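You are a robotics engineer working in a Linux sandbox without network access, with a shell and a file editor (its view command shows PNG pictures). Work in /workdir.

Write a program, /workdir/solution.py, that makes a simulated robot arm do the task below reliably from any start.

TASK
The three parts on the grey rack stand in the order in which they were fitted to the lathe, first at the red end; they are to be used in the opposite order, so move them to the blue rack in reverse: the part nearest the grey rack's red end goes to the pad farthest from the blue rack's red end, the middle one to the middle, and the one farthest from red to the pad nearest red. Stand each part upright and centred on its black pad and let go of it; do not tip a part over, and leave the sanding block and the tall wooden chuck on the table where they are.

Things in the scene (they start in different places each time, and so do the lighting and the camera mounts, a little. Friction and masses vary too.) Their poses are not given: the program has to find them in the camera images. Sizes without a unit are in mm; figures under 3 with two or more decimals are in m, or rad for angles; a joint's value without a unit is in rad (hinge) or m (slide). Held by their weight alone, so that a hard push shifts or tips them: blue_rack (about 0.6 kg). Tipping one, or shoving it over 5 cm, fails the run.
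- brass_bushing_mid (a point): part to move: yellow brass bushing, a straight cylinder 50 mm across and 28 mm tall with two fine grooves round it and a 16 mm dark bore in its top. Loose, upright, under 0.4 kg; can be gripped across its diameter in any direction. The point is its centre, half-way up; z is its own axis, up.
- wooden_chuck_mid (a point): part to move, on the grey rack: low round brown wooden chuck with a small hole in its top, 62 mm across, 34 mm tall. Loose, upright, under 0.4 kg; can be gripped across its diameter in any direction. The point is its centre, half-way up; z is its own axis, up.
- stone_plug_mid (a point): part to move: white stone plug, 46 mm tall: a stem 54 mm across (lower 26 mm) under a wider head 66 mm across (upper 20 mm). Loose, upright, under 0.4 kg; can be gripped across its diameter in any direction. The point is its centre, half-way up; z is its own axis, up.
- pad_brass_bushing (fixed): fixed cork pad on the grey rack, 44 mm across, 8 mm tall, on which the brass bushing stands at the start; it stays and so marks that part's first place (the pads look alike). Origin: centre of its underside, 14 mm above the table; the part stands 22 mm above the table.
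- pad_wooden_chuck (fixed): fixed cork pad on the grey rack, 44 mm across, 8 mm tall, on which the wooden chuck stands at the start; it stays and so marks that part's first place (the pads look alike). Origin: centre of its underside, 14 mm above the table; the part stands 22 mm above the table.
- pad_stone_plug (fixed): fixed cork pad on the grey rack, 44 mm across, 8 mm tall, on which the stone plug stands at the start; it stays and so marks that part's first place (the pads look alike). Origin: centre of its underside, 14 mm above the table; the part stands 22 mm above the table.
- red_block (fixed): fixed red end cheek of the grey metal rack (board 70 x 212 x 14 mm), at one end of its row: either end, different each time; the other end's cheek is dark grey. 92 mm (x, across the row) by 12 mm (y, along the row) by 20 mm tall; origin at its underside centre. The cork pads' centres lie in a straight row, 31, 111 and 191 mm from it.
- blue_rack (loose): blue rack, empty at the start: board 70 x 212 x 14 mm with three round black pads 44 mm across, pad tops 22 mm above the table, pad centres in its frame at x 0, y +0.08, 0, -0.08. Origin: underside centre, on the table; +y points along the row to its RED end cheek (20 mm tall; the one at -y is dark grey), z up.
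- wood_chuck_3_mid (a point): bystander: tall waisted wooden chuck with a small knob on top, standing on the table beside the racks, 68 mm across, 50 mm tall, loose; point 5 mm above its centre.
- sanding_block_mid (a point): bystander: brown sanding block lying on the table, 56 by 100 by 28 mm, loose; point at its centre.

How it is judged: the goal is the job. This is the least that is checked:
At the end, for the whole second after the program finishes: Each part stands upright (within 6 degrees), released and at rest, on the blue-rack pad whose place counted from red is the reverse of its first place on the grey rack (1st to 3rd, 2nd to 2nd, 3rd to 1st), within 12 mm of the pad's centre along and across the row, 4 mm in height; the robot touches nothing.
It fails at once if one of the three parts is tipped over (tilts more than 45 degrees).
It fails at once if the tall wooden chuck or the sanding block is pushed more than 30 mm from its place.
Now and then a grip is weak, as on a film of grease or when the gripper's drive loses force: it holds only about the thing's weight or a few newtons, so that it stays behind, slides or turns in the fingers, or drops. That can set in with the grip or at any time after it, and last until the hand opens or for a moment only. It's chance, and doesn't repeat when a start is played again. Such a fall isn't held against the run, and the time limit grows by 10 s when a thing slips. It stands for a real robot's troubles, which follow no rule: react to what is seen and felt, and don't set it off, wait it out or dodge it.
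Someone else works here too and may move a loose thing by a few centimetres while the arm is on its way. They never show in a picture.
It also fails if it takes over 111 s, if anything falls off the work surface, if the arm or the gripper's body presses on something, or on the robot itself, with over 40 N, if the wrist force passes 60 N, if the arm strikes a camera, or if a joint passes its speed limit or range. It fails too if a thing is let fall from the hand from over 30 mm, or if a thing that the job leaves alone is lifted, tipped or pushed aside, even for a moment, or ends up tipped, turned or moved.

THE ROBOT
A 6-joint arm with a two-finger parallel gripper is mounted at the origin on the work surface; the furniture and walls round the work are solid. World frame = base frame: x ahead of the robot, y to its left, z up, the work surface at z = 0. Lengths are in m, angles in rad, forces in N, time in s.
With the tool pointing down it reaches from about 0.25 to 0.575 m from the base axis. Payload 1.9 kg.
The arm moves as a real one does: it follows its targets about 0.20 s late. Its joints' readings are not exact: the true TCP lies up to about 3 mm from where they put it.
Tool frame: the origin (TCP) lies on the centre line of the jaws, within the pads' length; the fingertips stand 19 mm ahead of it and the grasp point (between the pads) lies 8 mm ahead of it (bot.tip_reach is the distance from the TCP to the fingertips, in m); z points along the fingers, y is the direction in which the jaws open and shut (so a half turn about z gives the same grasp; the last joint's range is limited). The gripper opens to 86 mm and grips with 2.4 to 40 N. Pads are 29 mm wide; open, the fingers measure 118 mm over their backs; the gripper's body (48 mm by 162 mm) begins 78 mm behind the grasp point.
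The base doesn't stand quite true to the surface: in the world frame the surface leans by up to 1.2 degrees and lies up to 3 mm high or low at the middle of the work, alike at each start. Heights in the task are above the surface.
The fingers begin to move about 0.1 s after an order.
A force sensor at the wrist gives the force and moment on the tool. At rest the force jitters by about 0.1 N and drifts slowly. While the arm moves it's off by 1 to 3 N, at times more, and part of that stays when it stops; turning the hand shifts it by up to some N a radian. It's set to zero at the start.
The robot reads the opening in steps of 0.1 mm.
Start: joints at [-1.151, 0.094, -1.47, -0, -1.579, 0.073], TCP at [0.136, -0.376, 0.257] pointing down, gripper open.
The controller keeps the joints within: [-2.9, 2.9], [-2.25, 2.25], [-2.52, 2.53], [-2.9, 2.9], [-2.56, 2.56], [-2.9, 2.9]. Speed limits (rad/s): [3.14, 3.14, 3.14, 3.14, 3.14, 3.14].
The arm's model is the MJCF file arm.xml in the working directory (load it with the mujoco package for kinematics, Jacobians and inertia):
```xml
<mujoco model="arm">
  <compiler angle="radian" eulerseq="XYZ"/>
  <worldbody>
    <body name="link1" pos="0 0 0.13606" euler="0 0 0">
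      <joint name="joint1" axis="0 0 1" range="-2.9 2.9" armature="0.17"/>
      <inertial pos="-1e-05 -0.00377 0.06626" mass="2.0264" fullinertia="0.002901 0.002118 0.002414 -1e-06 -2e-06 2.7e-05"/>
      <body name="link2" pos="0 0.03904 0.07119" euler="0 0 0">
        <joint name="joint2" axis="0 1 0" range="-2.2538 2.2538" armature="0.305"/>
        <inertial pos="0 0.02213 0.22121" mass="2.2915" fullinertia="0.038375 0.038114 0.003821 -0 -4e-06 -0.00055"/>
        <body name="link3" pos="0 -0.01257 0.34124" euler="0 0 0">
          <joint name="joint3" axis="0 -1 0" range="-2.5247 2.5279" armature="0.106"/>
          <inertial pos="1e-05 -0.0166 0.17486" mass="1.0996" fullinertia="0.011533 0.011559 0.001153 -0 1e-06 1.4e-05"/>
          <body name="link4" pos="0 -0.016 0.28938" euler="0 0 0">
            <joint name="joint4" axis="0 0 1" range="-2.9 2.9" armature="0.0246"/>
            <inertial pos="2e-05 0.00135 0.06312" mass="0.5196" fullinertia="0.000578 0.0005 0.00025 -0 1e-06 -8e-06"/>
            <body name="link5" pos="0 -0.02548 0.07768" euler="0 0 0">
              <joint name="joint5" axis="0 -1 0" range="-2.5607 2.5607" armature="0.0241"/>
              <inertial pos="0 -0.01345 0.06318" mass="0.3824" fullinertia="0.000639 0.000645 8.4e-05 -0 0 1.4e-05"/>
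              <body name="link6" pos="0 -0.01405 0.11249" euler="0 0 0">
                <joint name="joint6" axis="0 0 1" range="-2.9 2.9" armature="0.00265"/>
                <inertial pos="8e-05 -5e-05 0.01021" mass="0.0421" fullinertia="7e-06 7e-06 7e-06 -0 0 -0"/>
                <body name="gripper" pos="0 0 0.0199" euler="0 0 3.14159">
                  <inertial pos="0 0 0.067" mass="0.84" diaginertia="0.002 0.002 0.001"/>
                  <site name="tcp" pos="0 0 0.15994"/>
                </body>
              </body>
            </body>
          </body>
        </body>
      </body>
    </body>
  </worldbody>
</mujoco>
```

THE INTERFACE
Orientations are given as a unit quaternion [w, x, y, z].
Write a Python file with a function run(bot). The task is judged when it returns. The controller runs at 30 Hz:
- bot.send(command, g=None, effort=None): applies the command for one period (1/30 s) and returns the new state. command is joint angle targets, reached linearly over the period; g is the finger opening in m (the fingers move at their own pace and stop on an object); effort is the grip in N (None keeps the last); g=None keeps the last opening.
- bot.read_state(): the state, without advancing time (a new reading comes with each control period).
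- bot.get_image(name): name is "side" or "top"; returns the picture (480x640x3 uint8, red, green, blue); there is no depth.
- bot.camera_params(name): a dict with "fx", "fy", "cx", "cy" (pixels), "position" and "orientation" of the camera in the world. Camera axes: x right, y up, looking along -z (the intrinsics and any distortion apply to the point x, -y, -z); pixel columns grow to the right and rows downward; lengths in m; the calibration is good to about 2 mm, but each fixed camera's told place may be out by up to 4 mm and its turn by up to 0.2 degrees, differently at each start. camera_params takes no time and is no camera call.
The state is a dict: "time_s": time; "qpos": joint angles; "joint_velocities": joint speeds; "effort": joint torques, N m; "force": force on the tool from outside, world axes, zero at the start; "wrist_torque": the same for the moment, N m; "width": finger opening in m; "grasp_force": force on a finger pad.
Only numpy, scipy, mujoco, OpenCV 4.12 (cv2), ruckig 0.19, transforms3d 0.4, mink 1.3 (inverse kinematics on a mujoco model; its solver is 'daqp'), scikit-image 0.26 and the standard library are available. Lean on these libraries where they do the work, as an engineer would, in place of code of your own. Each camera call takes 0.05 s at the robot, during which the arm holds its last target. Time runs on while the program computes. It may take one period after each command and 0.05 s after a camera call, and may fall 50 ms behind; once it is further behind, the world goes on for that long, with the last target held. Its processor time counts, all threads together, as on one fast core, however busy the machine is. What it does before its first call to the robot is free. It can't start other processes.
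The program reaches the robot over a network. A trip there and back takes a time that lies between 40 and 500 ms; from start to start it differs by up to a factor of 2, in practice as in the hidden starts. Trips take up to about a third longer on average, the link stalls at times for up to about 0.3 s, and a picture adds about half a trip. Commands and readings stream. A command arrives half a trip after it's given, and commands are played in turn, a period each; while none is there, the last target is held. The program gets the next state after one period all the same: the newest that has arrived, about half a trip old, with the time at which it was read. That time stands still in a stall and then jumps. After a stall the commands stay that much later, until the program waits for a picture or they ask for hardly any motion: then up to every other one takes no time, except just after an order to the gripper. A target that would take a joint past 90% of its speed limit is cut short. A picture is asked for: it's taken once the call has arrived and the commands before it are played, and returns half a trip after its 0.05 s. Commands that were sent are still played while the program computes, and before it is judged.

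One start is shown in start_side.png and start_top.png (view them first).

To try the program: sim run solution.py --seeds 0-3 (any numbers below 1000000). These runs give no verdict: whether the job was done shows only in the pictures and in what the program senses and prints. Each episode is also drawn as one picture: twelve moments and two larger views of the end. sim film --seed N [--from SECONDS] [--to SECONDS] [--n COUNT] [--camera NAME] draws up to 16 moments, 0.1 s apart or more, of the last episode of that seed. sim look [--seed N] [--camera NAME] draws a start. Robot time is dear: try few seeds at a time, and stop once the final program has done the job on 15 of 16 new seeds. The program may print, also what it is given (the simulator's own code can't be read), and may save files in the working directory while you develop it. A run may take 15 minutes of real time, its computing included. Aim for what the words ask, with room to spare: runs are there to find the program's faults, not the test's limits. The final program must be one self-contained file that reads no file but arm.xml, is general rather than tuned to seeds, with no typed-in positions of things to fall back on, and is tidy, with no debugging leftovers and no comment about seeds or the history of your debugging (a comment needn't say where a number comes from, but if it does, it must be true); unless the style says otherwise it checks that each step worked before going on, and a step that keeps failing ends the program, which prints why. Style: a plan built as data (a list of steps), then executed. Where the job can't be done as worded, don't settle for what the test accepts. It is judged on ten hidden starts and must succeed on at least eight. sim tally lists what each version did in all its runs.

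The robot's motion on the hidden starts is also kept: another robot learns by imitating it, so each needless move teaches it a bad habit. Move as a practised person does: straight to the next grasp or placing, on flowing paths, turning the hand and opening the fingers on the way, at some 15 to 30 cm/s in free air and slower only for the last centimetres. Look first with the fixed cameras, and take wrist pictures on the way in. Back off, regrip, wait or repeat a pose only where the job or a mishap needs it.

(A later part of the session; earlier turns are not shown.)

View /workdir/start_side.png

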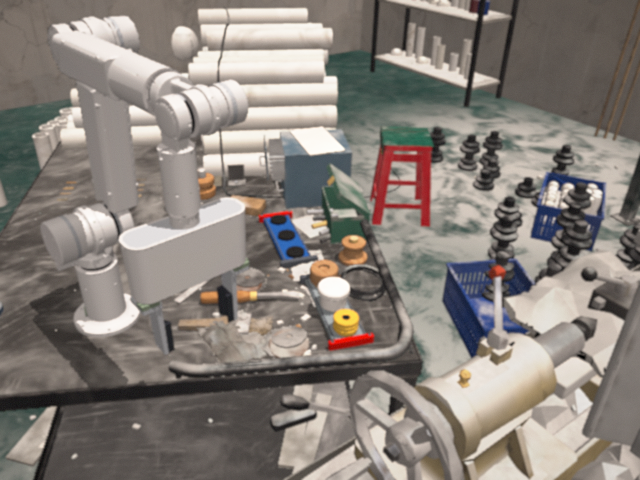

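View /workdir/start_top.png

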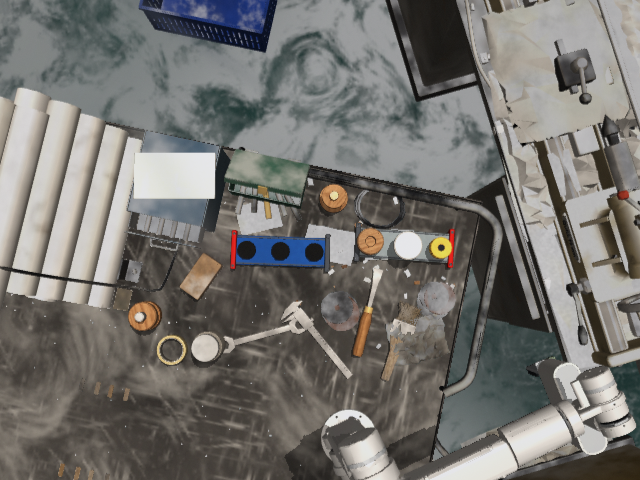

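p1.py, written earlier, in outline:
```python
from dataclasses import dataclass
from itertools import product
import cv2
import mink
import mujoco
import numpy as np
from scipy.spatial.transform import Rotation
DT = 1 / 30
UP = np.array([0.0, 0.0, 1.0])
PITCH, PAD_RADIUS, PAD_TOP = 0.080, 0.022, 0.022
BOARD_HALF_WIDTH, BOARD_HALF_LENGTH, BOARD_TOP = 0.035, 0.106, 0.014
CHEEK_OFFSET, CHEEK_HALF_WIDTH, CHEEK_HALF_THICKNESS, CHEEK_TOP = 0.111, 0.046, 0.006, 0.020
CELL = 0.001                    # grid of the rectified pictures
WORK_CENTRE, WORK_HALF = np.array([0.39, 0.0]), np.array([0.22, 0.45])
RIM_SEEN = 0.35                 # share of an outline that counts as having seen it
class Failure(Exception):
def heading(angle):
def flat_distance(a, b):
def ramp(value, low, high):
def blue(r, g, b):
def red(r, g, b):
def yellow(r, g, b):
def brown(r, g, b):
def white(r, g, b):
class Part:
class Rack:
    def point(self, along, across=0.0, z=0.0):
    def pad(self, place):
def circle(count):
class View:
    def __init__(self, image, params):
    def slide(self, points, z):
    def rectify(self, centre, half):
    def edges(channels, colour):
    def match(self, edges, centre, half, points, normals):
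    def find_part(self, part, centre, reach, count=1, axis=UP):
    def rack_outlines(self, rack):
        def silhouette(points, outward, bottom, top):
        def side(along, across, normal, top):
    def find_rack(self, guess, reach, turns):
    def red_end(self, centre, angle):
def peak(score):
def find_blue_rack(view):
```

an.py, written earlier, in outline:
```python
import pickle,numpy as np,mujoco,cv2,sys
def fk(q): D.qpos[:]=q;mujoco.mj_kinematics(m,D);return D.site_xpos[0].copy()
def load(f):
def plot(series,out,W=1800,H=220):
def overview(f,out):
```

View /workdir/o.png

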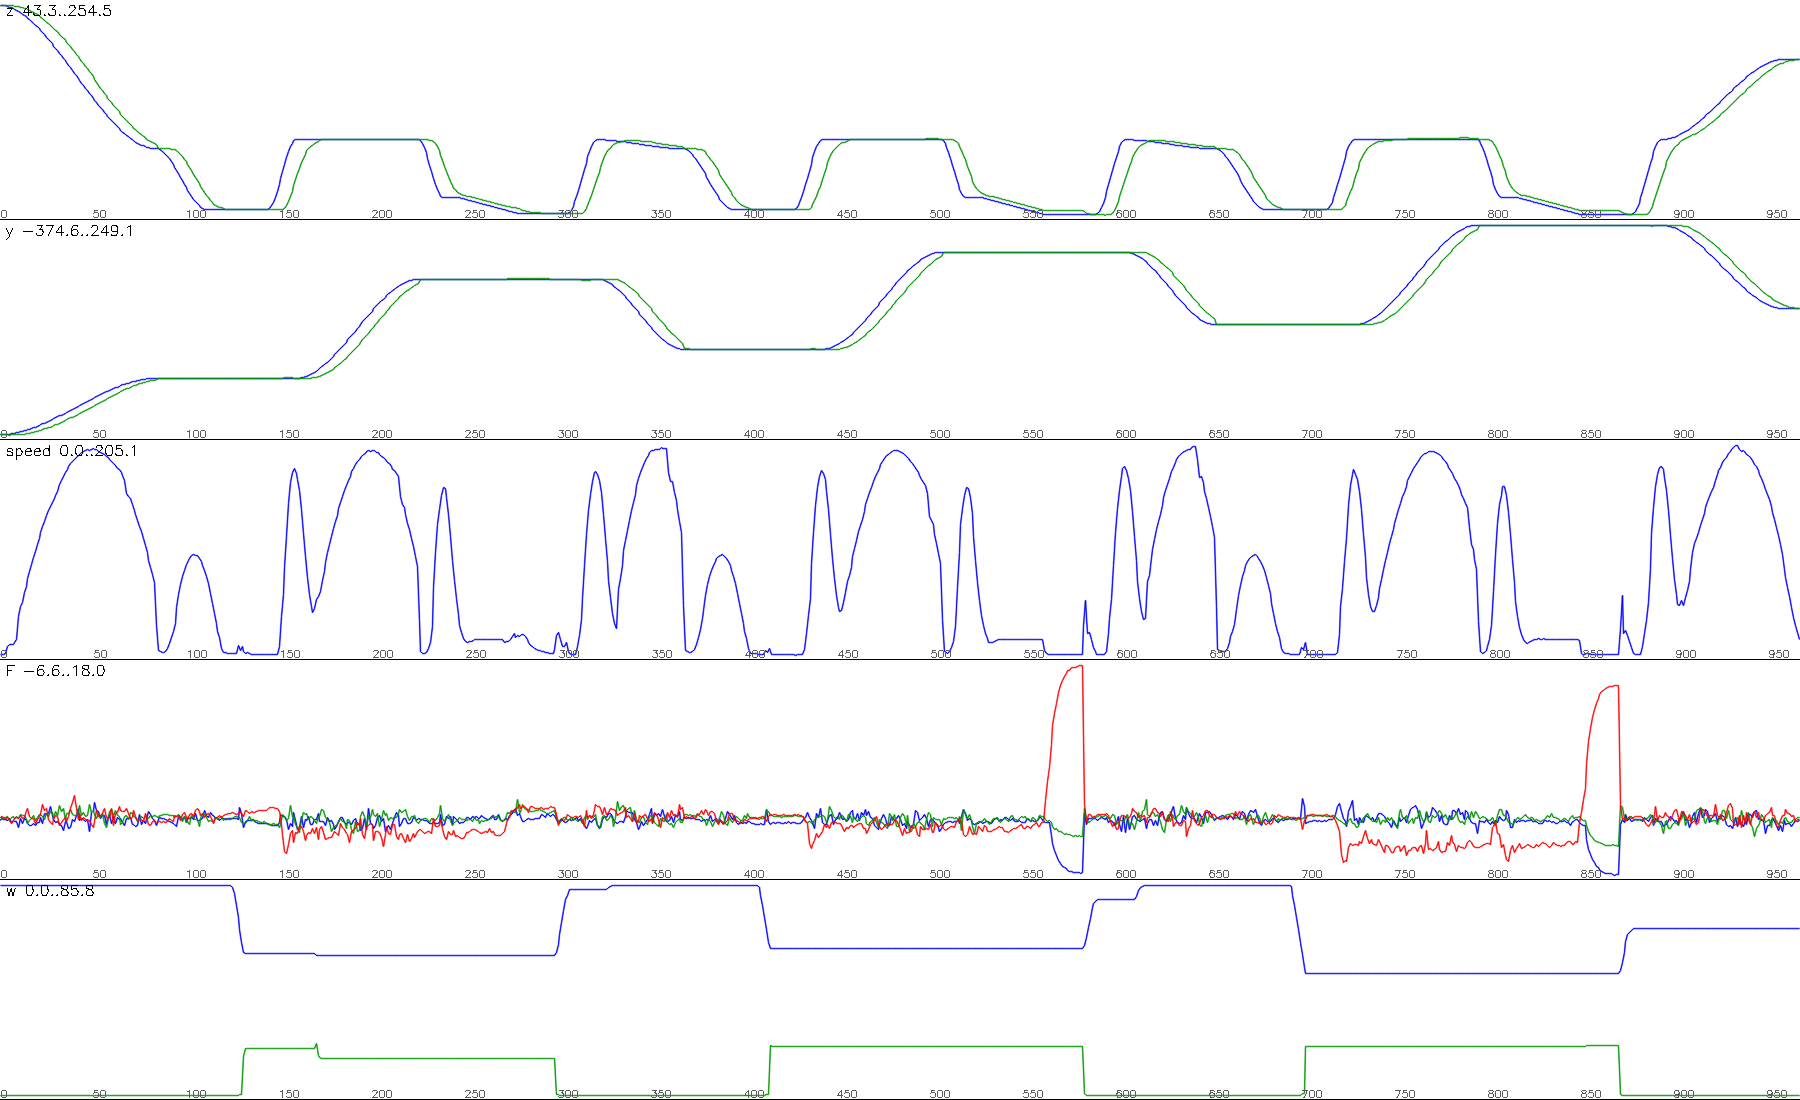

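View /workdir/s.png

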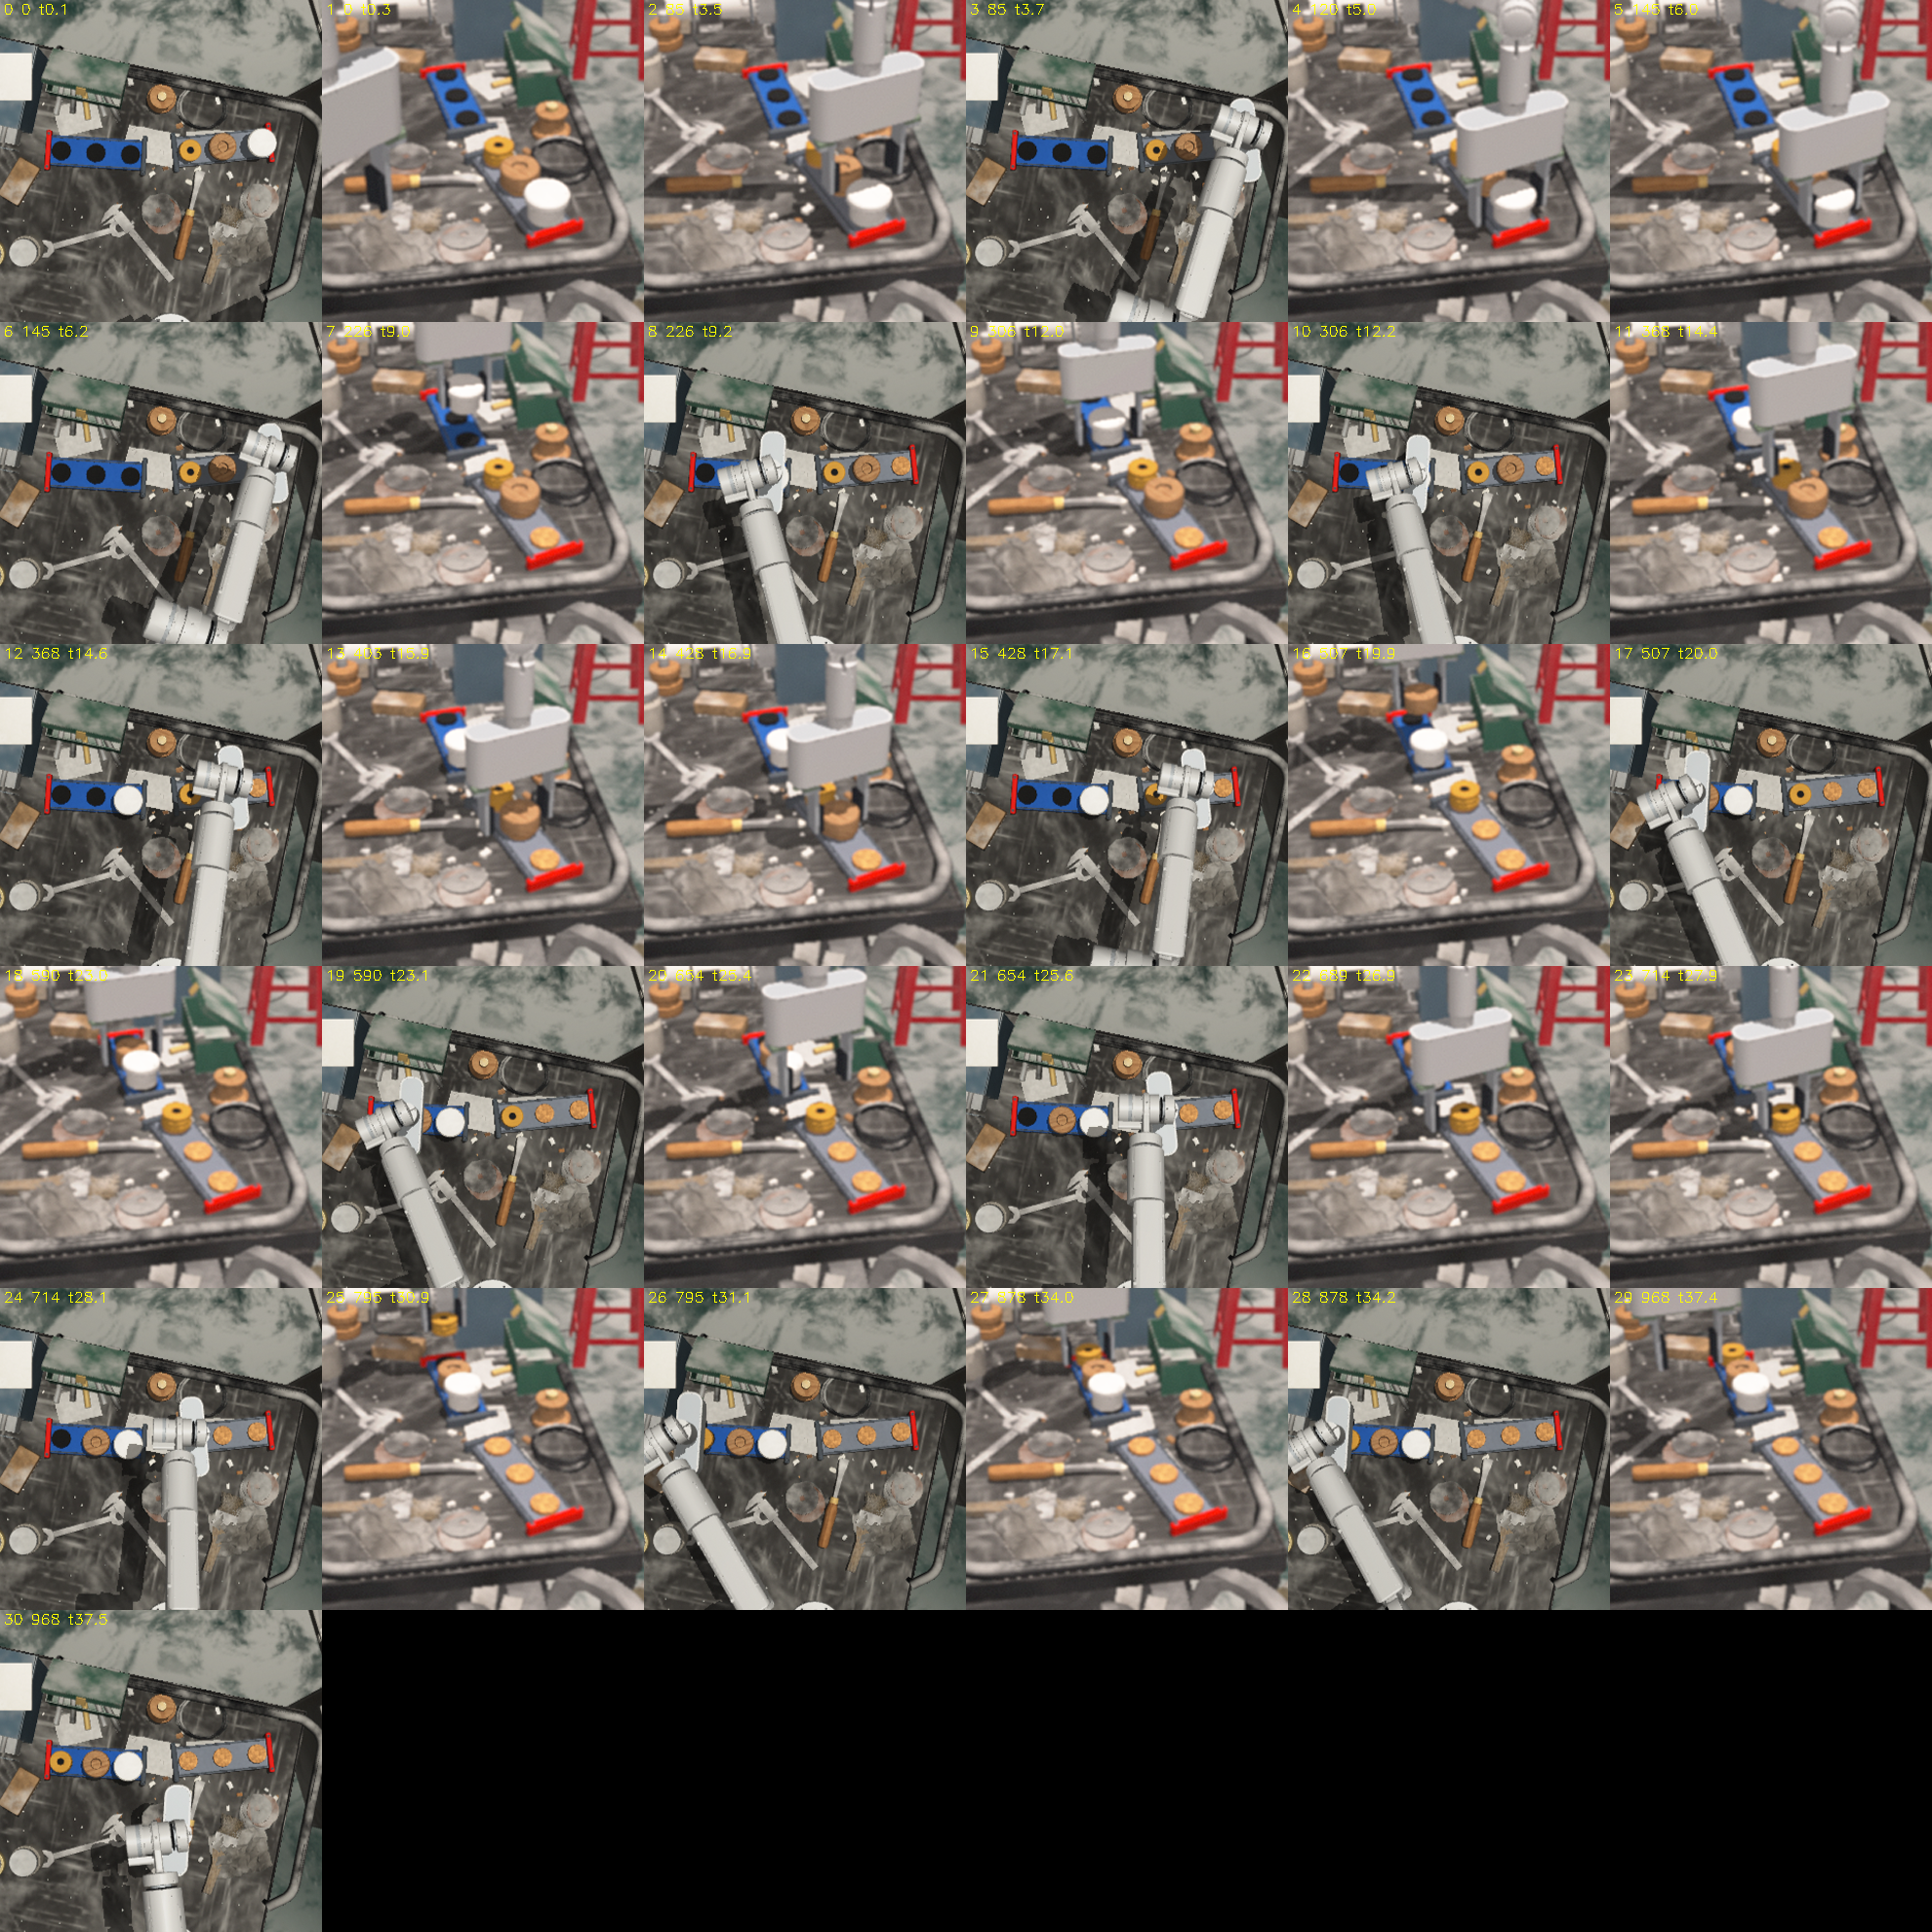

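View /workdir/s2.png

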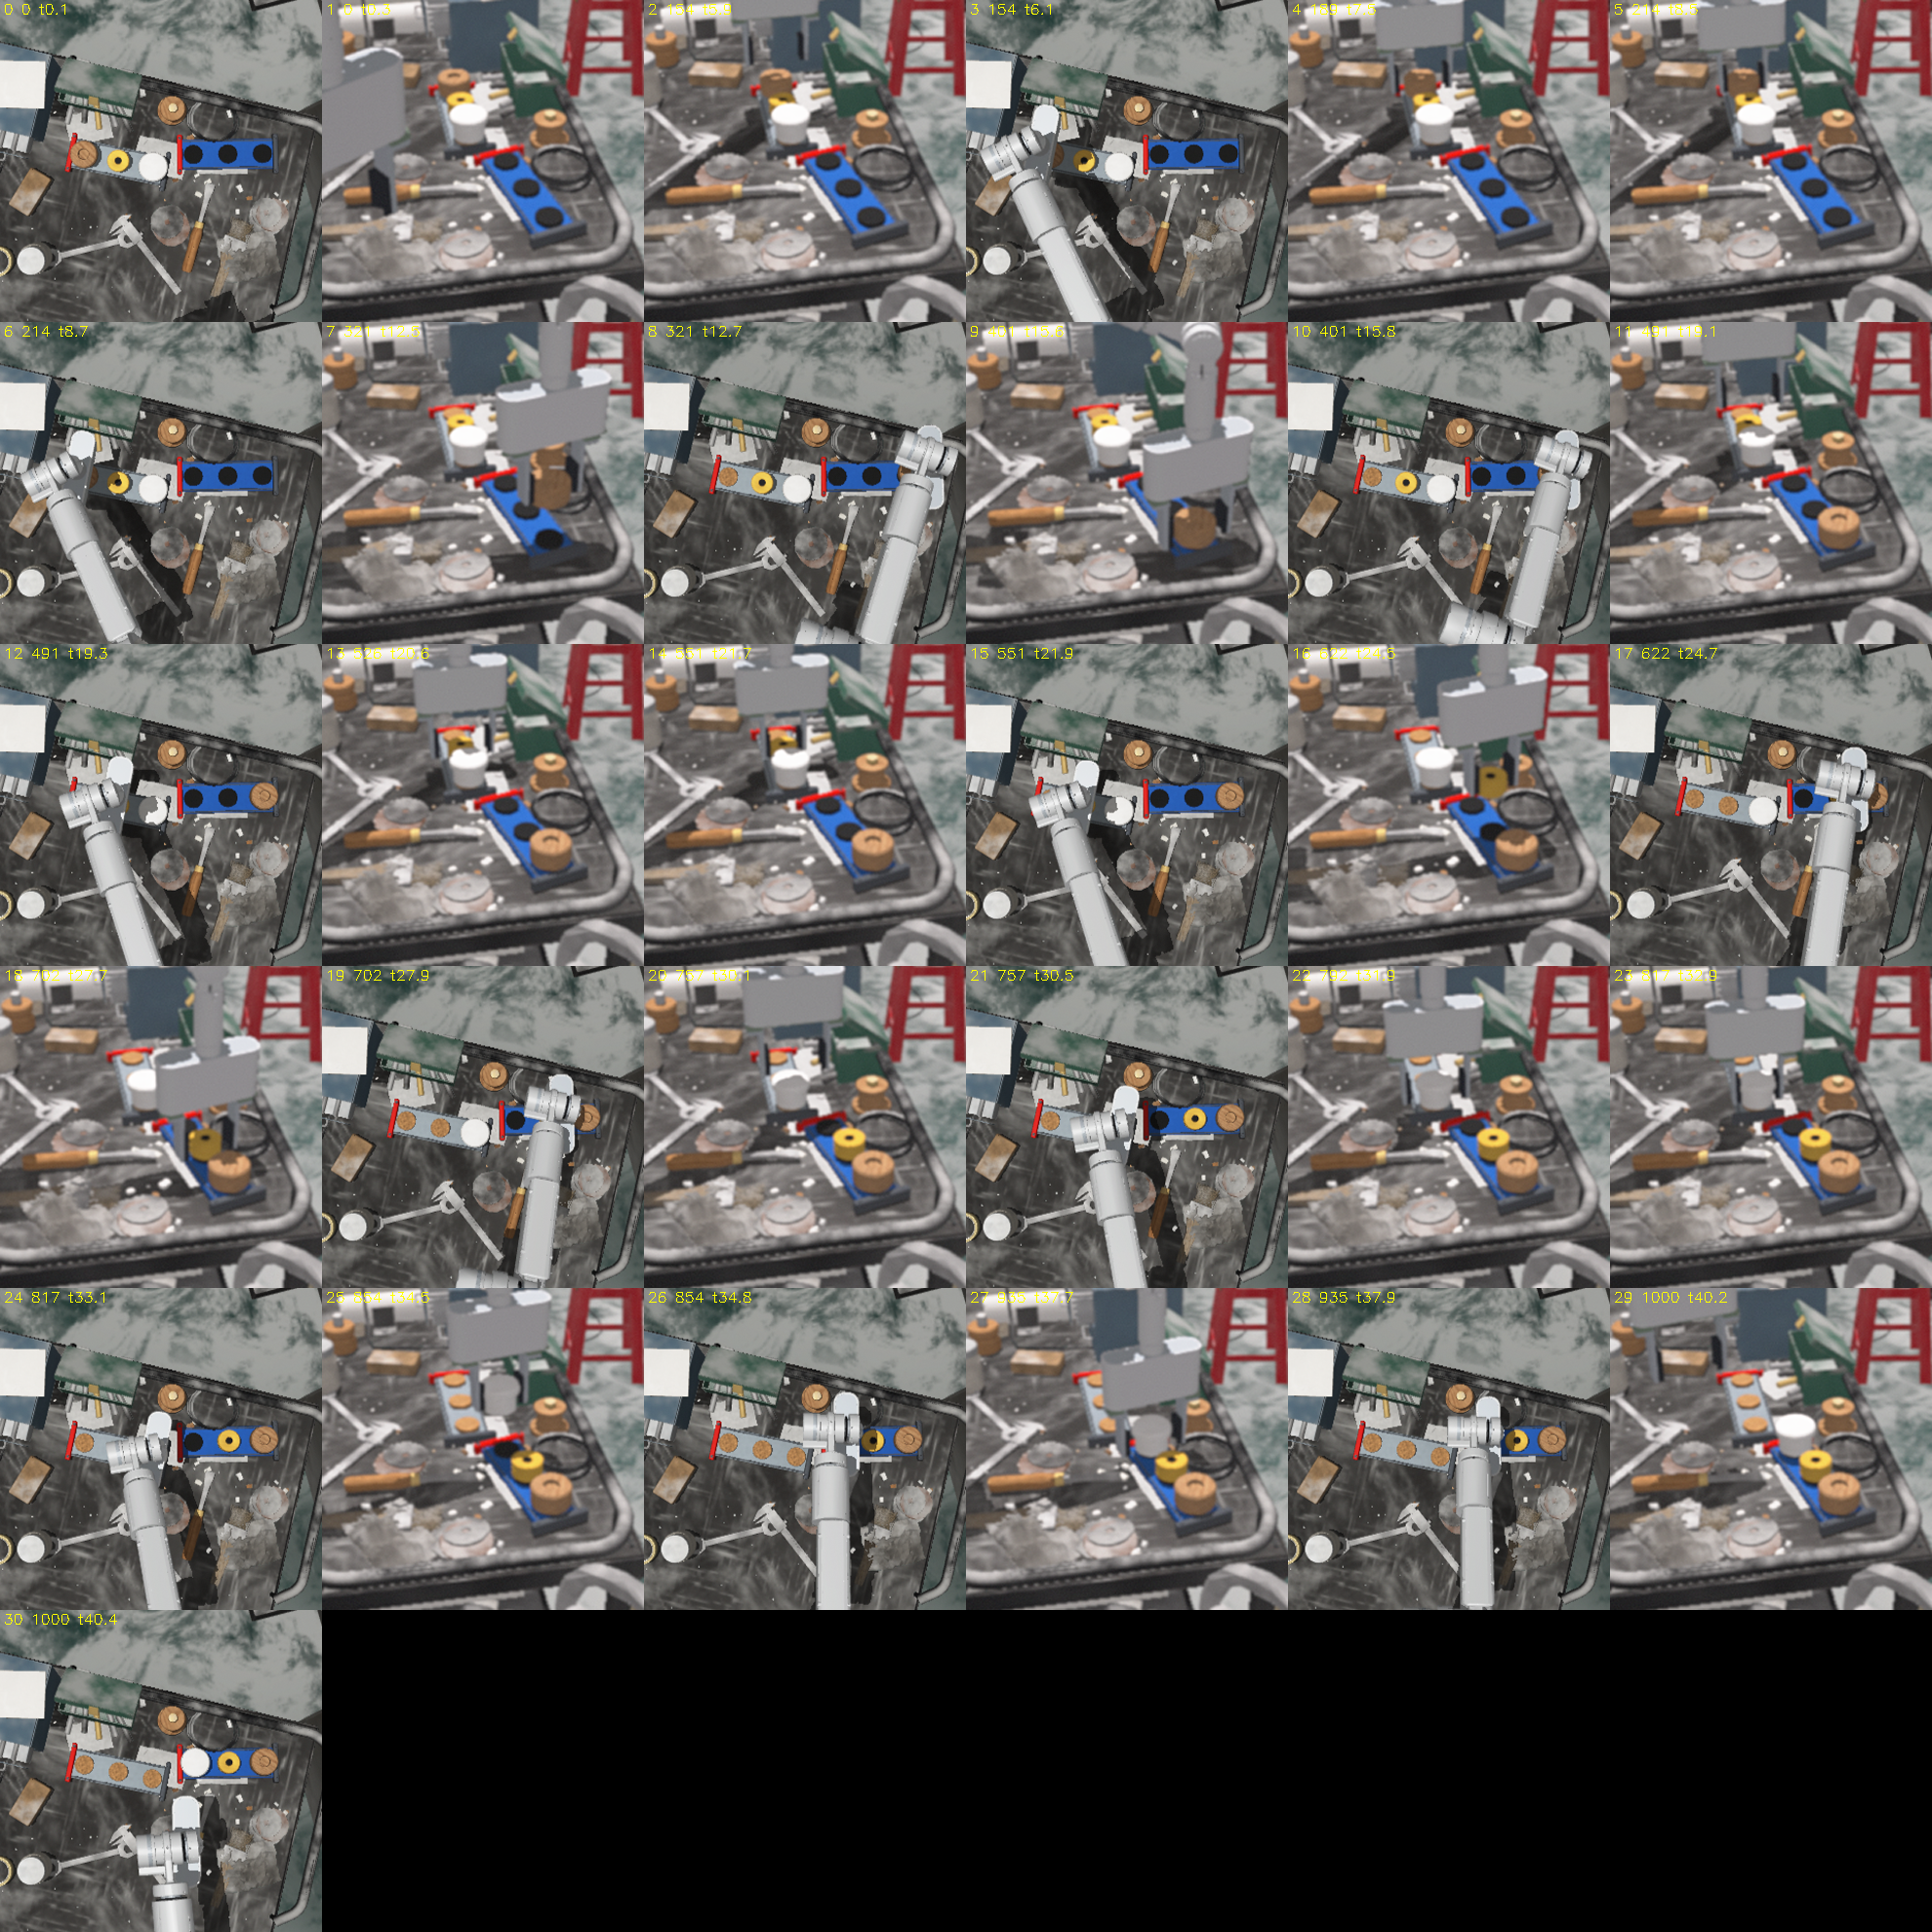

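```bash
cd /workdir; cat > t3.py <<'E'
from p1 import *
from an import *
np.set_printoptions(precision=1,suppress=True,linewidth=200)
z=[]
for f,ids in(('data/r14828397.pkl',(22,23,25,29)),('data/r14908380.pkl',(4,5,7,1))):
    L,I,C,P=load(f);V=[View(i[2],i[3]) for i in I]
    parts=[Part('brass',.025,.028,yellow),Part('wood',.031,.034,brown),Part('plug',.033,.046,white)]
    b=find_blue_rack(V[0]);g=find_grey_rack(V[0],parts)
    order=sorted(parts,key=lambda p:-(p.top-g.centre)@heading(g.angle))
    for k,p in enumerate(order):
        c=b.pad(2-k)+p.height*UP;(s,q),=V[-1].find_part(p,c,.03);print(p.name,round(s,2),(q-c)*1e3)
    for j,i in enumerate(ids):
        pos=fk(I[i][4]['qpos']) if j<3 else order[0 if i==1 else 2].top-[0,0,.0]
        c=(pos-V[i].eye)@V[i].axes;u=int(316+571*c[0]/-c[2]);v=int(236-571*c[1]/-c[2])
        z.append(cv2.resize(I[i][2][v-45:v+30,u-38:u+38,::-1],None,fx=6,fy=6,interpolation=cv2.INTER_CUBIC))
    t=np.array([l[3]['time_s'] for l in L])
    if 1 in ids:
      for a,b_ in((118,130),(143,172),(262,280),(548,566),(574,588)):
        for k in range(a,b_): print(k,round(t[k],3),C[k],P[k],L[k][1],L[k][3]['width'],round(L[k][3]['grasp_force'],1),L[k][3]['force'])
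        print()
cv2.imwrite('m.png',np.vstack([np.hstack(z[:4]),np.hstack(z[4:])]))
E
python t3.py
```

View /workdir/m.png

```text
wood 0.74 [1.8 2.3 0. ]
brass 0.78 [1.2 1.7 0. ]
plug 0.83 [ 2.  -0.5  0. ]
plug 0.84 [-5.2  4.3  0. ]
wood 0.77 [-4.3 -3.3  0. ]
brass 0.66 [-3.8 -3.   0. ]
118 4.792 [ 447.9 -206.6   49. ] [ 447.8 -206.8   51.1] 0.086 0.085766 0.0 [-0.2  0.2  0.3]
119 4.817 [ 447.9 -206.6   49. ] [ 447.8 -206.8   50.7] 0.086 0.085766 0.0 [0.1 0.3 0.2]
120 5.025 [ 447.9 -206.6   49. ] [ 447.8 -207.2   49.3] 0.054000000000000006 0.085766 0.0 [-0.  -0.2  0.4]
121 5.058 [ 447.9 -206.6   49. ] [ 447.8 -207.2   49.3] 0.054000000000000006 0.085766 0.0 [-0.1 -0.   0.5]
122 5.092 [ 447.9 -206.6   49. ] [ 447.7 -207.3   49.2] 0.054000000000000006 0.085766 0.0 [-0.1 -0.   0.5]
123 5.125 [ 447.9 -206.6   49. ] [ 447.7 -207.3   49.2] 0.054000000000000006 0.085766 0.0 [ 0.1 -0.   0.6]
124 5.158 [ 447.9 -206.6   49. ] [ 447.7 -207.3   49.2] 0.054000000000000006 0.085766 0.0 [ 0.  -0.1  0.6]
125 5.192 [ 447.9 -206.6   49. ] [ 447.7 -207.4   49.1] 0.054000000000000006 0.084668 0.0 [-0.   0.1  0.7]
126 5.217 [ 447.9 -206.6   49. ] [ 447.6 -207.4   49.1] 0.054000000000000006 0.08234999999999999 0.0 [0.  0.2 0.6]
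127 5.258 [ 447.9 -206.6   49. ] [ 447.6 -207.4   49.1] 0.054000000000000006 0.077226 0.0 [-0.   0.3  0.5]
128 5.292 [ 447.9 -206.6   49. ] [ 447.6 -207.4   49.1] 0.054000000000000006 0.072468 0.0 [-0.1  0.1  0.6]
129 5.325 [ 447.9 -206.6   49. ] [ 447.9 -207.5   49.1] 0.054000000000000006 0.067588 0.4 [1.3 0.1 0.8]

143 5.792 [ 447.9 -206.6   49. ] [ 447.8 -206.9   49.1] 0.054000000000000006 0.057828 19.1 [-0.6 -0.6  1. ]
144 5.825 [ 447.9 -206.6   49. ] [ 447.8 -206.9   49.1] 0.054000000000000006 0.057828 19.1 [-0.5 -0.6  1.1]
145 6.183 [ 447.9 -206.6   49.9] [ 447.8 -206.8   49.1] 0.054000000000000006 0.057828 19.2 [-0.7 -0.7  1.3]
146 6.208 [ 447.9 -206.6   52.4] [ 447.8 -206.8   49.1] 0.054000000000000006 0.057828 19.2 [-0.7 -0.6  1.4]
147 6.25 [ 447.9 -206.6   56.3] [ 447.8 -206.8   49.1] 0.054000000000000006 0.057828 19.2 [-0.8 -0.6  1.4]
148 6.283 [ 447.9 -206.6   61.3] [ 447.8 -206.8   49.1] 0.054000000000000006 0.057828 19.2 [-0.8 -0.7  1.2]
149 6.317 [ 447.9 -206.6   67.1] [ 447.8 -206.8   49.1] 0.054000000000000006 0.057828 19.2 [-0.8 -0.7  1.2]
150 6.35 [ 447.9 -206.6   73.6] [ 447.8 -206.8   49.1] 0.054000000000000006 0.057828 19.2 [-0.4 -1.   0.9]
151 6.375 [ 447.9 -206.6   80.5] [ 447.7 -206.6   49.1] 0.054000000000000006 0.057828 19.1 [ 0.5 -0.6  0.4]
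152 6.417 [ 447.9 -206.6   87.5] [ 446.3 -205.9   49.3] 0.054000000000000006 0.057828 19.1 [ 0.3  0.5 -1.8]
153 6.45 [ 447.9 -206.6   94.4] [ 444.8 -205.2   50.3] 0.054000000000000006 0.057828 19.1 [ 0.2  0.2 -3.8]
154 6.483 [ 447.9 -206.6  100.9] [ 443.5 -204.7   52.8] 0.054000000000000006 0.057828 19.0 [-0.1 -0.2 -4. ]
155 6.517 [ 447.9 -206.6  106.7] [ 443.  -204.5   56.6] 0.054000000000000006 0.057828 19.0 [-1.2 -0.  -3. ]
156 6.55 [ 447.9 -206.6  111.7] [ 443.8 -204.8   61.5] 0.054000000000000006 0.057828 19.1 [-0.5  1.5 -1.8]
157 6.583 [ 447.9 -206.6  115.6] [ 445.  -205.3   66.9] 0.054000000000000006 0.057828 19.1 [-1.   0.3 -1.4]
158 6.617 [ 447.9 -206.6  118.1] [ 446.1 -205.7   72.8] 0.054000000000000006 0.057828 19.1 [ 0.7  0.4 -2.8]
159 6.65 [ 447.9 -206.6  119. ] [ 446.3 -205.8   78.8] 0.054000000000000006 0.057828 19.1 [-0.2 -0.6 -1.7]
160 6.683 [ 447.9 -206.4  119. ] [ 446.5 -205.9   84.8] 0.054000000000000006 0.057828 19.1 [-1.3 -1.  -1.7]
161 6.717 [ 447.9 -205.8  119. ] [ 446.6 -205.9   90.5] 0.054000000000000006 0.057828 19.1 [-1.1 -1.7 -0.9]
162 6.75 [ 447.8 -204.9  119. ] [ 446.8 -206.    95.8] 0.054000000000000006 0.057828 19.1 [ 0.3 -0.1 -0.9]
163 6.783 [ 447.7 -203.5  119. ] [ 447.  -206.1  100.6] 0.054000000000000006 0.057828 19.1 [-1.   0.7 -1.6]
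164 6.817 [ 447.6 -201.8  119. ] [ 447.1 -206.1  104.5] 0.054000000000000006 0.057828 19.1 [-0.1  0.5 -2.6]
165 6.85 [ 447.5 -199.8  119. ] [ 447.1 -206.   107.7] 0.054000000000000006 0.057828 19.1 [-0.2  0.6 -1.9]
166 6.883 [ 447.3 -197.4  119. ] [ 447.1 -205.9  110.2] 0.054000000000000006 0.057828 19.1 [ 0.3 -0.1 -1.6]
167 6.917 [ 447.1 -194.7  119. ] [ 447.1 -205.6  112.2] 0.054000000000000006 0.057828 19.1 [-0.7  0.2 -1.7]
168 6.95 [ 446.9 -191.7  119. ] [ 447.1 -205.   113.7] 0.054000000000000006 0.057828 19.1 [-0.7  0.1 -1.1]
169 6.983 [ 446.7 -188.4  119. ] [ 447.  -204.2  114.8] 0.054000000000000006 0.057828 19.1 [-0.1 -0.3 -1.7]
170 7.017 [ 446.5 -184.8  119. ] [ 447.4 -203.3  116. ] 0.054000000000000006 0.056974 21.0 [-0.1 -0.5 -1. ]
171 7.05 [ 446.2 -180.9  119. ] [ 447.6 -201.9  117.1] 0.054000000000000006 0.057096 16.2 [ 0.6  0.2 -2.4]

262 10.408 [428.6  88.5  53. ] [428.7  88.6  57.1] 0.054000000000000006 0.057096 14.9 [-0.1 -0.2 -1.6]
263 10.442 [428.6  88.5  52.5] [428.7  88.6  56.6] 0.054000000000000006 0.057096 14.9 [-0.1 -0.  -1.1]
264 10.475 [428.6  88.5  52. ] [428.7  88.6  56.1] 0.054000000000000006 0.057096 14.9 [ 0.3  0.1 -1.6]
265 10.5 [428.6  88.5  51.5] [428.7  88.6  55.7] 0.054000000000000006 0.057096 14.9 [ 0.3  0.3 -1.6]
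266 10.533 [428.6  88.5  51. ] [428.7  88.6  55.2] 0.054000000000000006 0.057096 14.9 [-0.1  0.2 -1.8]
267 10.575 [428.6  88.5  50.5] [428.6  88.6  54.6] 0.054000000000000006 0.057096 14.9 [-0.1  0.3 -2. ]
268 10.6 [428.6  88.5  50. ] [428.6  88.6  54.2] 0.054000000000000006 0.057096 14.9 [ 0.5  0.2 -1.9]
269 10.642 [428.6  88.5  49.5] [428.6  88.6  53.6] 0.054000000000000006 0.057096 14.9 [-0.  -0.2 -2. ]
270 10.675 [428.6  88.5  49. ] [428.6  88.6  53. ] 0.054000000000000006 0.057096 14.9 [-0.3 -0.2 -1.8]
271 10.708 [428.6  88.5  48.5] [428.6  88.6  52.5] 0.054000000000000006 0.057096 14.9 [-0.1 -0.2 -1.5]
272 10.742 [428.6  88.5  48. ] [428.8  88.7  52.2] 0.054000000000000006 0.057096 14.9 [ 0.1  0.4 -0.6]
273 10.775 [428.6  88.5  47.5] [429.   88.8  51.9] 0.054000000000000006 0.057096 14.9 [-0.2  0.7 -0. ]
274 10.808 [428.6  88.5  47. ] [429.2  89.1  51.5] 0.054000000000000006 0.057096 14.8 [0.3 0.7 0.1]
275 10.842 [428.6  88.5  46.5] [429.3  89.4  51.2] 0.054000000000000006 0.056974 14.8 [0.5 1.  0.8]
276 10.875 [428.6  88.5  46. ] [429.4  89.9  50.8] 0.054000000000000006 0.056974 14.8 [0.9 0.7 0.9]
277 10.908 [428.6  88.5  45.5] [429.4  90.4  50.4] 0.054000000000000006 0.057096 14.8 [1.2 0.7 0.9]
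278 10.933 [428.6  88.5  45. ] [429.3  90.7  50. ] 0.054000000000000006 0.057096 14.9 [0.4 2.2 1.3]
279 10.975 [428.6  88.5  45. ] [429.2  90.3  49.3] 0.054000000000000006 0.057096 14.9 [0.6 0.7 1.6]

548 21.425 [434.7 168.3  50.5] [434.8 168.3  54.6] 0.05 0.059902 20.0 [-0.2 -0.  -0.8]
549 21.458 [434.7 168.3  50. ] [434.8 168.3  54.1] 0.05 0.059902 20.0 [-0.4  0.2 -0.7]
550 21.492 [434.7 168.3  49.5] [434.8 168.3  53.6] 0.05 0.059902 20.0 [-0.5  0.1 -1.1]
551 21.517 [434.7 168.3  49. ] [434.8 168.3  53.2] 0.05 0.059902 20.0 [-0.4  0.3 -1.1]
552 21.558 [434.7 168.3  48.5] [434.8 168.3  52.5] 0.05 0.059902 20.0 [-0.1 -0.1 -0.9]
553 21.583 [434.7 168.3  48. ] [434.7 168.3  52.2] 0.05 0.059902 20.0 [-0.1 -0.  -0.9]
554 21.625 [434.7 168.3  47.5] [434.7 168.3  51.5] 0.05 0.059902 20.0 [-0.3 -0.4 -1.2]
555 21.658 [434.7 168.3  47. ] [434.7 168.3  51. ] 0.05 0.059902 20.0 [-0.2  0.1 -0.8]
556 21.692 [434.7 168.3  46.5] [434.7 168.3  50.5] 0.05 0.059902 20.0 [-0.3  0.  -0.7]
557 21.725 [434.7 168.3  46. ] [434.7 168.3  50. ] 0.05 0.059902 20.0 [-0.3 -0.3 -0.5]
558 21.758 [434.7 168.3  45.5] [434.7 168.3  49.5] 0.05 0.059902 20.0 [-0.1  0.  -0.9]
559 21.792 [434.7 168.3  45. ] [434.7 168.3  49. ] 0.05 0.059902 20.0 [ 0.2  0.3 -1. ]
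560 21.825 [434.7 168.3  44.5] [434.7 168.3  48.5] 0.05 0.059902 20.0 [-0.   0.2 -0.5]
561 21.858 [434.7 168.3  44. ] [434.7 168.3  48. ] 0.05 0.059902 20.0 [-0.3  0.2 -0.4]
562 21.892 [434.7 168.3  43.5] [434.7 168.2  47.9] 0.05 0.059902 20.0 [-0.4 -0.   2.2]
563 21.925 [434.7 168.3  43.5] [434.7 168.2  47.9] 0.05 0.059902 19.9 [-0.4 -0.4  4.3]
564 21.958 [434.7 168.3  43.5] [434.7 168.2  47.8] 0.05 0.059902 19.9 [-0.5 -0.2  6. ]
565 21.992 [434.7 168.3  43.5] [434.7 168.2  47.8] 0.05 0.059902 19.9 [-2.  -0.5  8.8]

574 22.292 [434.7 168.3  43.5] [434.8 168.2  47.7] 0.05 0.059902 19.8 [-6.  -1.9 17.4]
575 22.325 [434.7 168.3  43.5] [434.8 168.2  47.7] 0.05 0.059902 19.8 [-6.2 -1.8 17.4]
576 22.358 [434.7 168.3  43.5] [434.8 168.2  47.7] 0.05 0.059902 19.8 [-6.2 -1.9 17.7]
577 22.383 [434.7 168.3  43.5] [434.8 168.2  47.7] 0.05 0.059902 19.8 [-6.3 -2.1 17.7]
578 22.425 [434.7 168.3  43.5] [434.8 168.2  47.7] 0.08 0.059902 19.8 [-6.3 -2.  17.7]
579 22.458 [434.7 168.3  43.5] [434.8 168.2  47.7] 0.08 0.059902 19.8 [-6.3 -2.  17.9]
580 22.492 [434.7 168.3  43.5] [434.8 168.2  47.7] 0.08 0.059902 19.8 [-6.3 -2.  18. ]
581 22.525 [434.7 168.3  43.5] [434.8 168.2  47.7] 0.08 0.059902 19.8 [-6.4 -2.1 18. ]
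582 22.558 [434.7 168.3  43.5] [434.8 168.2  47.7] 0.08 0.059902 19.8 [-6.3 -2.1 18. ]
583 22.592 [434.7 168.3  43.5] [435.1 168.5  46.9] 0.08 0.061 0.5 [0.6 1.1 1.6]
584 22.625 [434.7 168.3  43.5] [435.7 168.8  45.2] 0.08 0.064294 0.0 [-0.6 -0.1 -0.4]
585 22.658 [434.7 168.3  43.5] [435.7 168.7  44.5] 0.08 0.068442 0.0 [ 0.  -0.4  0.5]
586 22.683 [434.7 168.3  43.5] [435.4 168.5  44.2] 0.08 0.07198 0.0 [ 0.  -0.4  0.5]
587 22.725 [434.7 168.3  43.5] [435.  168.4  43.7] 0.08 0.076616 0.0 [ 0.  -0.1  0.1]
```

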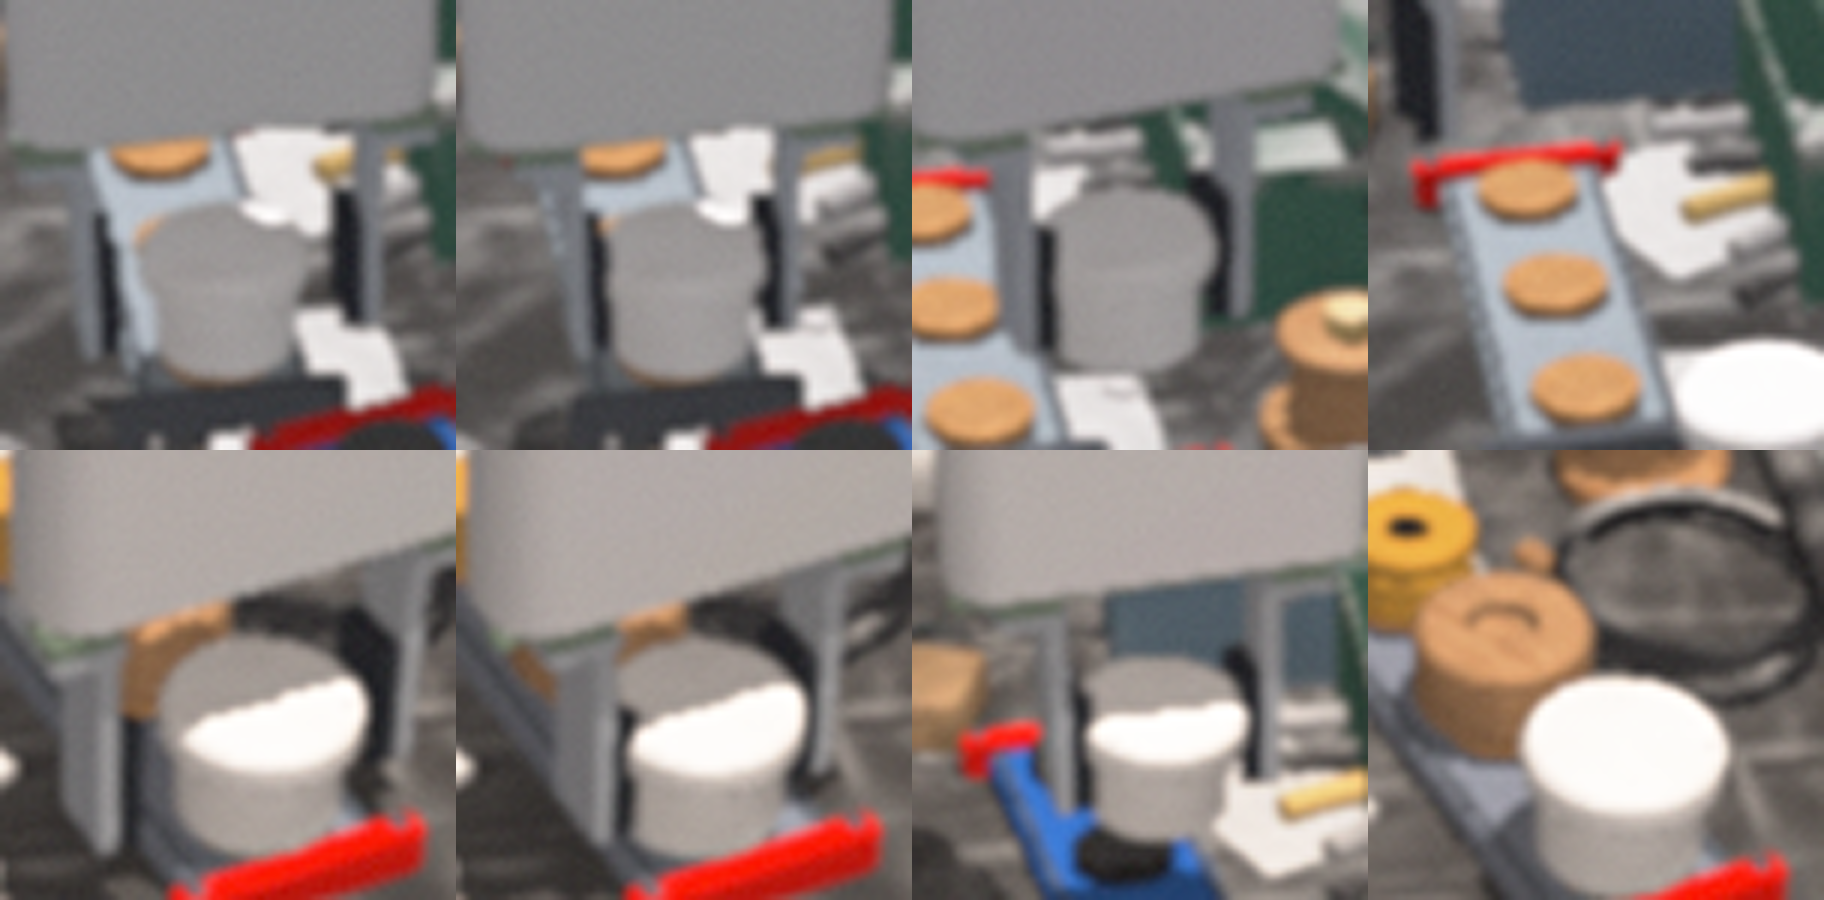

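```bash
cd /workdir; python - <<'E'
s=open('x1.py').read()
s=s[:s.index("    order=sorted")]+'''
    p=parts[2];base=p.top-p.height*UP+.019*UP+np.array([.004,0,0])
    a.go(base+.08*UP,g.angle+np.pi/2);a.e=16
    for h in (.036,.028,.022,.016,.012,.008,.004,.001,-.002):
        a.g=.08;a.wait(6);a.go(base+h*UP);a.wait(4);a.g=0;a.wait(16);print(h,a.state['width'],a.state['grasp_force'],a.state['force'].round(1))
        a.g=.08;a.wait(4)
    a.wait(8);a.go(base+.08*UP);a.g=0.0
    d=b.pad(2)+.019*UP;a.go(d+.08*UP);a.go(d+.01*UP);a.wait(8);f0=a.state['force'][2]
    while a.state['force'][2]-f0<2 and a.pos[2]>d[2]-.015: a.step(a.pos-.01*DT*UP,a.yaw)
    a.cfg.update(a.state['qpos']);print(d,a.cfg.get_transform_frame_to_world('tcp','site').translation());a.go(d+.02*UP)
'''
open('x2.py','w').write(s)
E
cat p1.py x2.py > test.py; sim run test.py --seeds 1
python - <<'E'
from an import *
L,I=pickle.load(open('data/r14828397.pkl','rb'))
a=cv2.resize(I[0][2][110:260,170:330,::-1],None,fx=5,fy=5,interpolation=cv2.INTER_CUBIC);b=cv2.resize(I[1][2][110:260,250:410,::-1],None,fx=5,fy=5,interpolation=cv2.INTER_CUBIC)
cv2.imwrite('m.png',np.hstack([a,b]))
E
```

View /workdir/m.png

```text
seed 1: ran (22.76 s, 0.23 s of it while the program computed)
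  peaks (forces smoothed over 0.04 s; joint_speed as a share of its limit): {'wrist_N': 8.31, 'joint_speed': 0.19}
  printed:
    start [ 0.13698528 -0.37446525  0.25451704] [[ 3.41767936e-01 -9.39784342e-01 -2.62807569e-04]
     [-9.39752400e-01 -3.41758600e-01  8.15393754e-03]
     [-7.75275957e-03 -2.53978036e-03 -9.99966722e-01]] -2.79280394506912
    0.036 0.061732 15.41126314579742 [-0.4 -0.1  2.1]
    0.028 0.062708 15.999765449669212 [-0.3  0.1  0.6]
    0.022 0.062586 15.087511867750436 [-0.2 -0.   2. ]
    0.016 0.060634 15.005231010873104 [-0.3  0.   2.1]
    0.012 0.058682 13.943967362943113 [-0.2 -0.   1.1]
    0.008 0.05856 15.230718490784056 [-0.1  0.   0.5]
    0.004 0.058438 15.233421397861093 [-0.2  0.3  0.8]
    0.001 0.058438 15.232713238801807 [-0.5  0.3  0.2]
    -0.002 0.058438 15.231852750875987 [-0.2  0.2  0.2]
    [0.42859532 0.08852852 0.041     ] [0.42860715 0.08854319 0.04180631]
seed 1 drawn, picture: /workdir/pics/film_7_1.png
1 run
```

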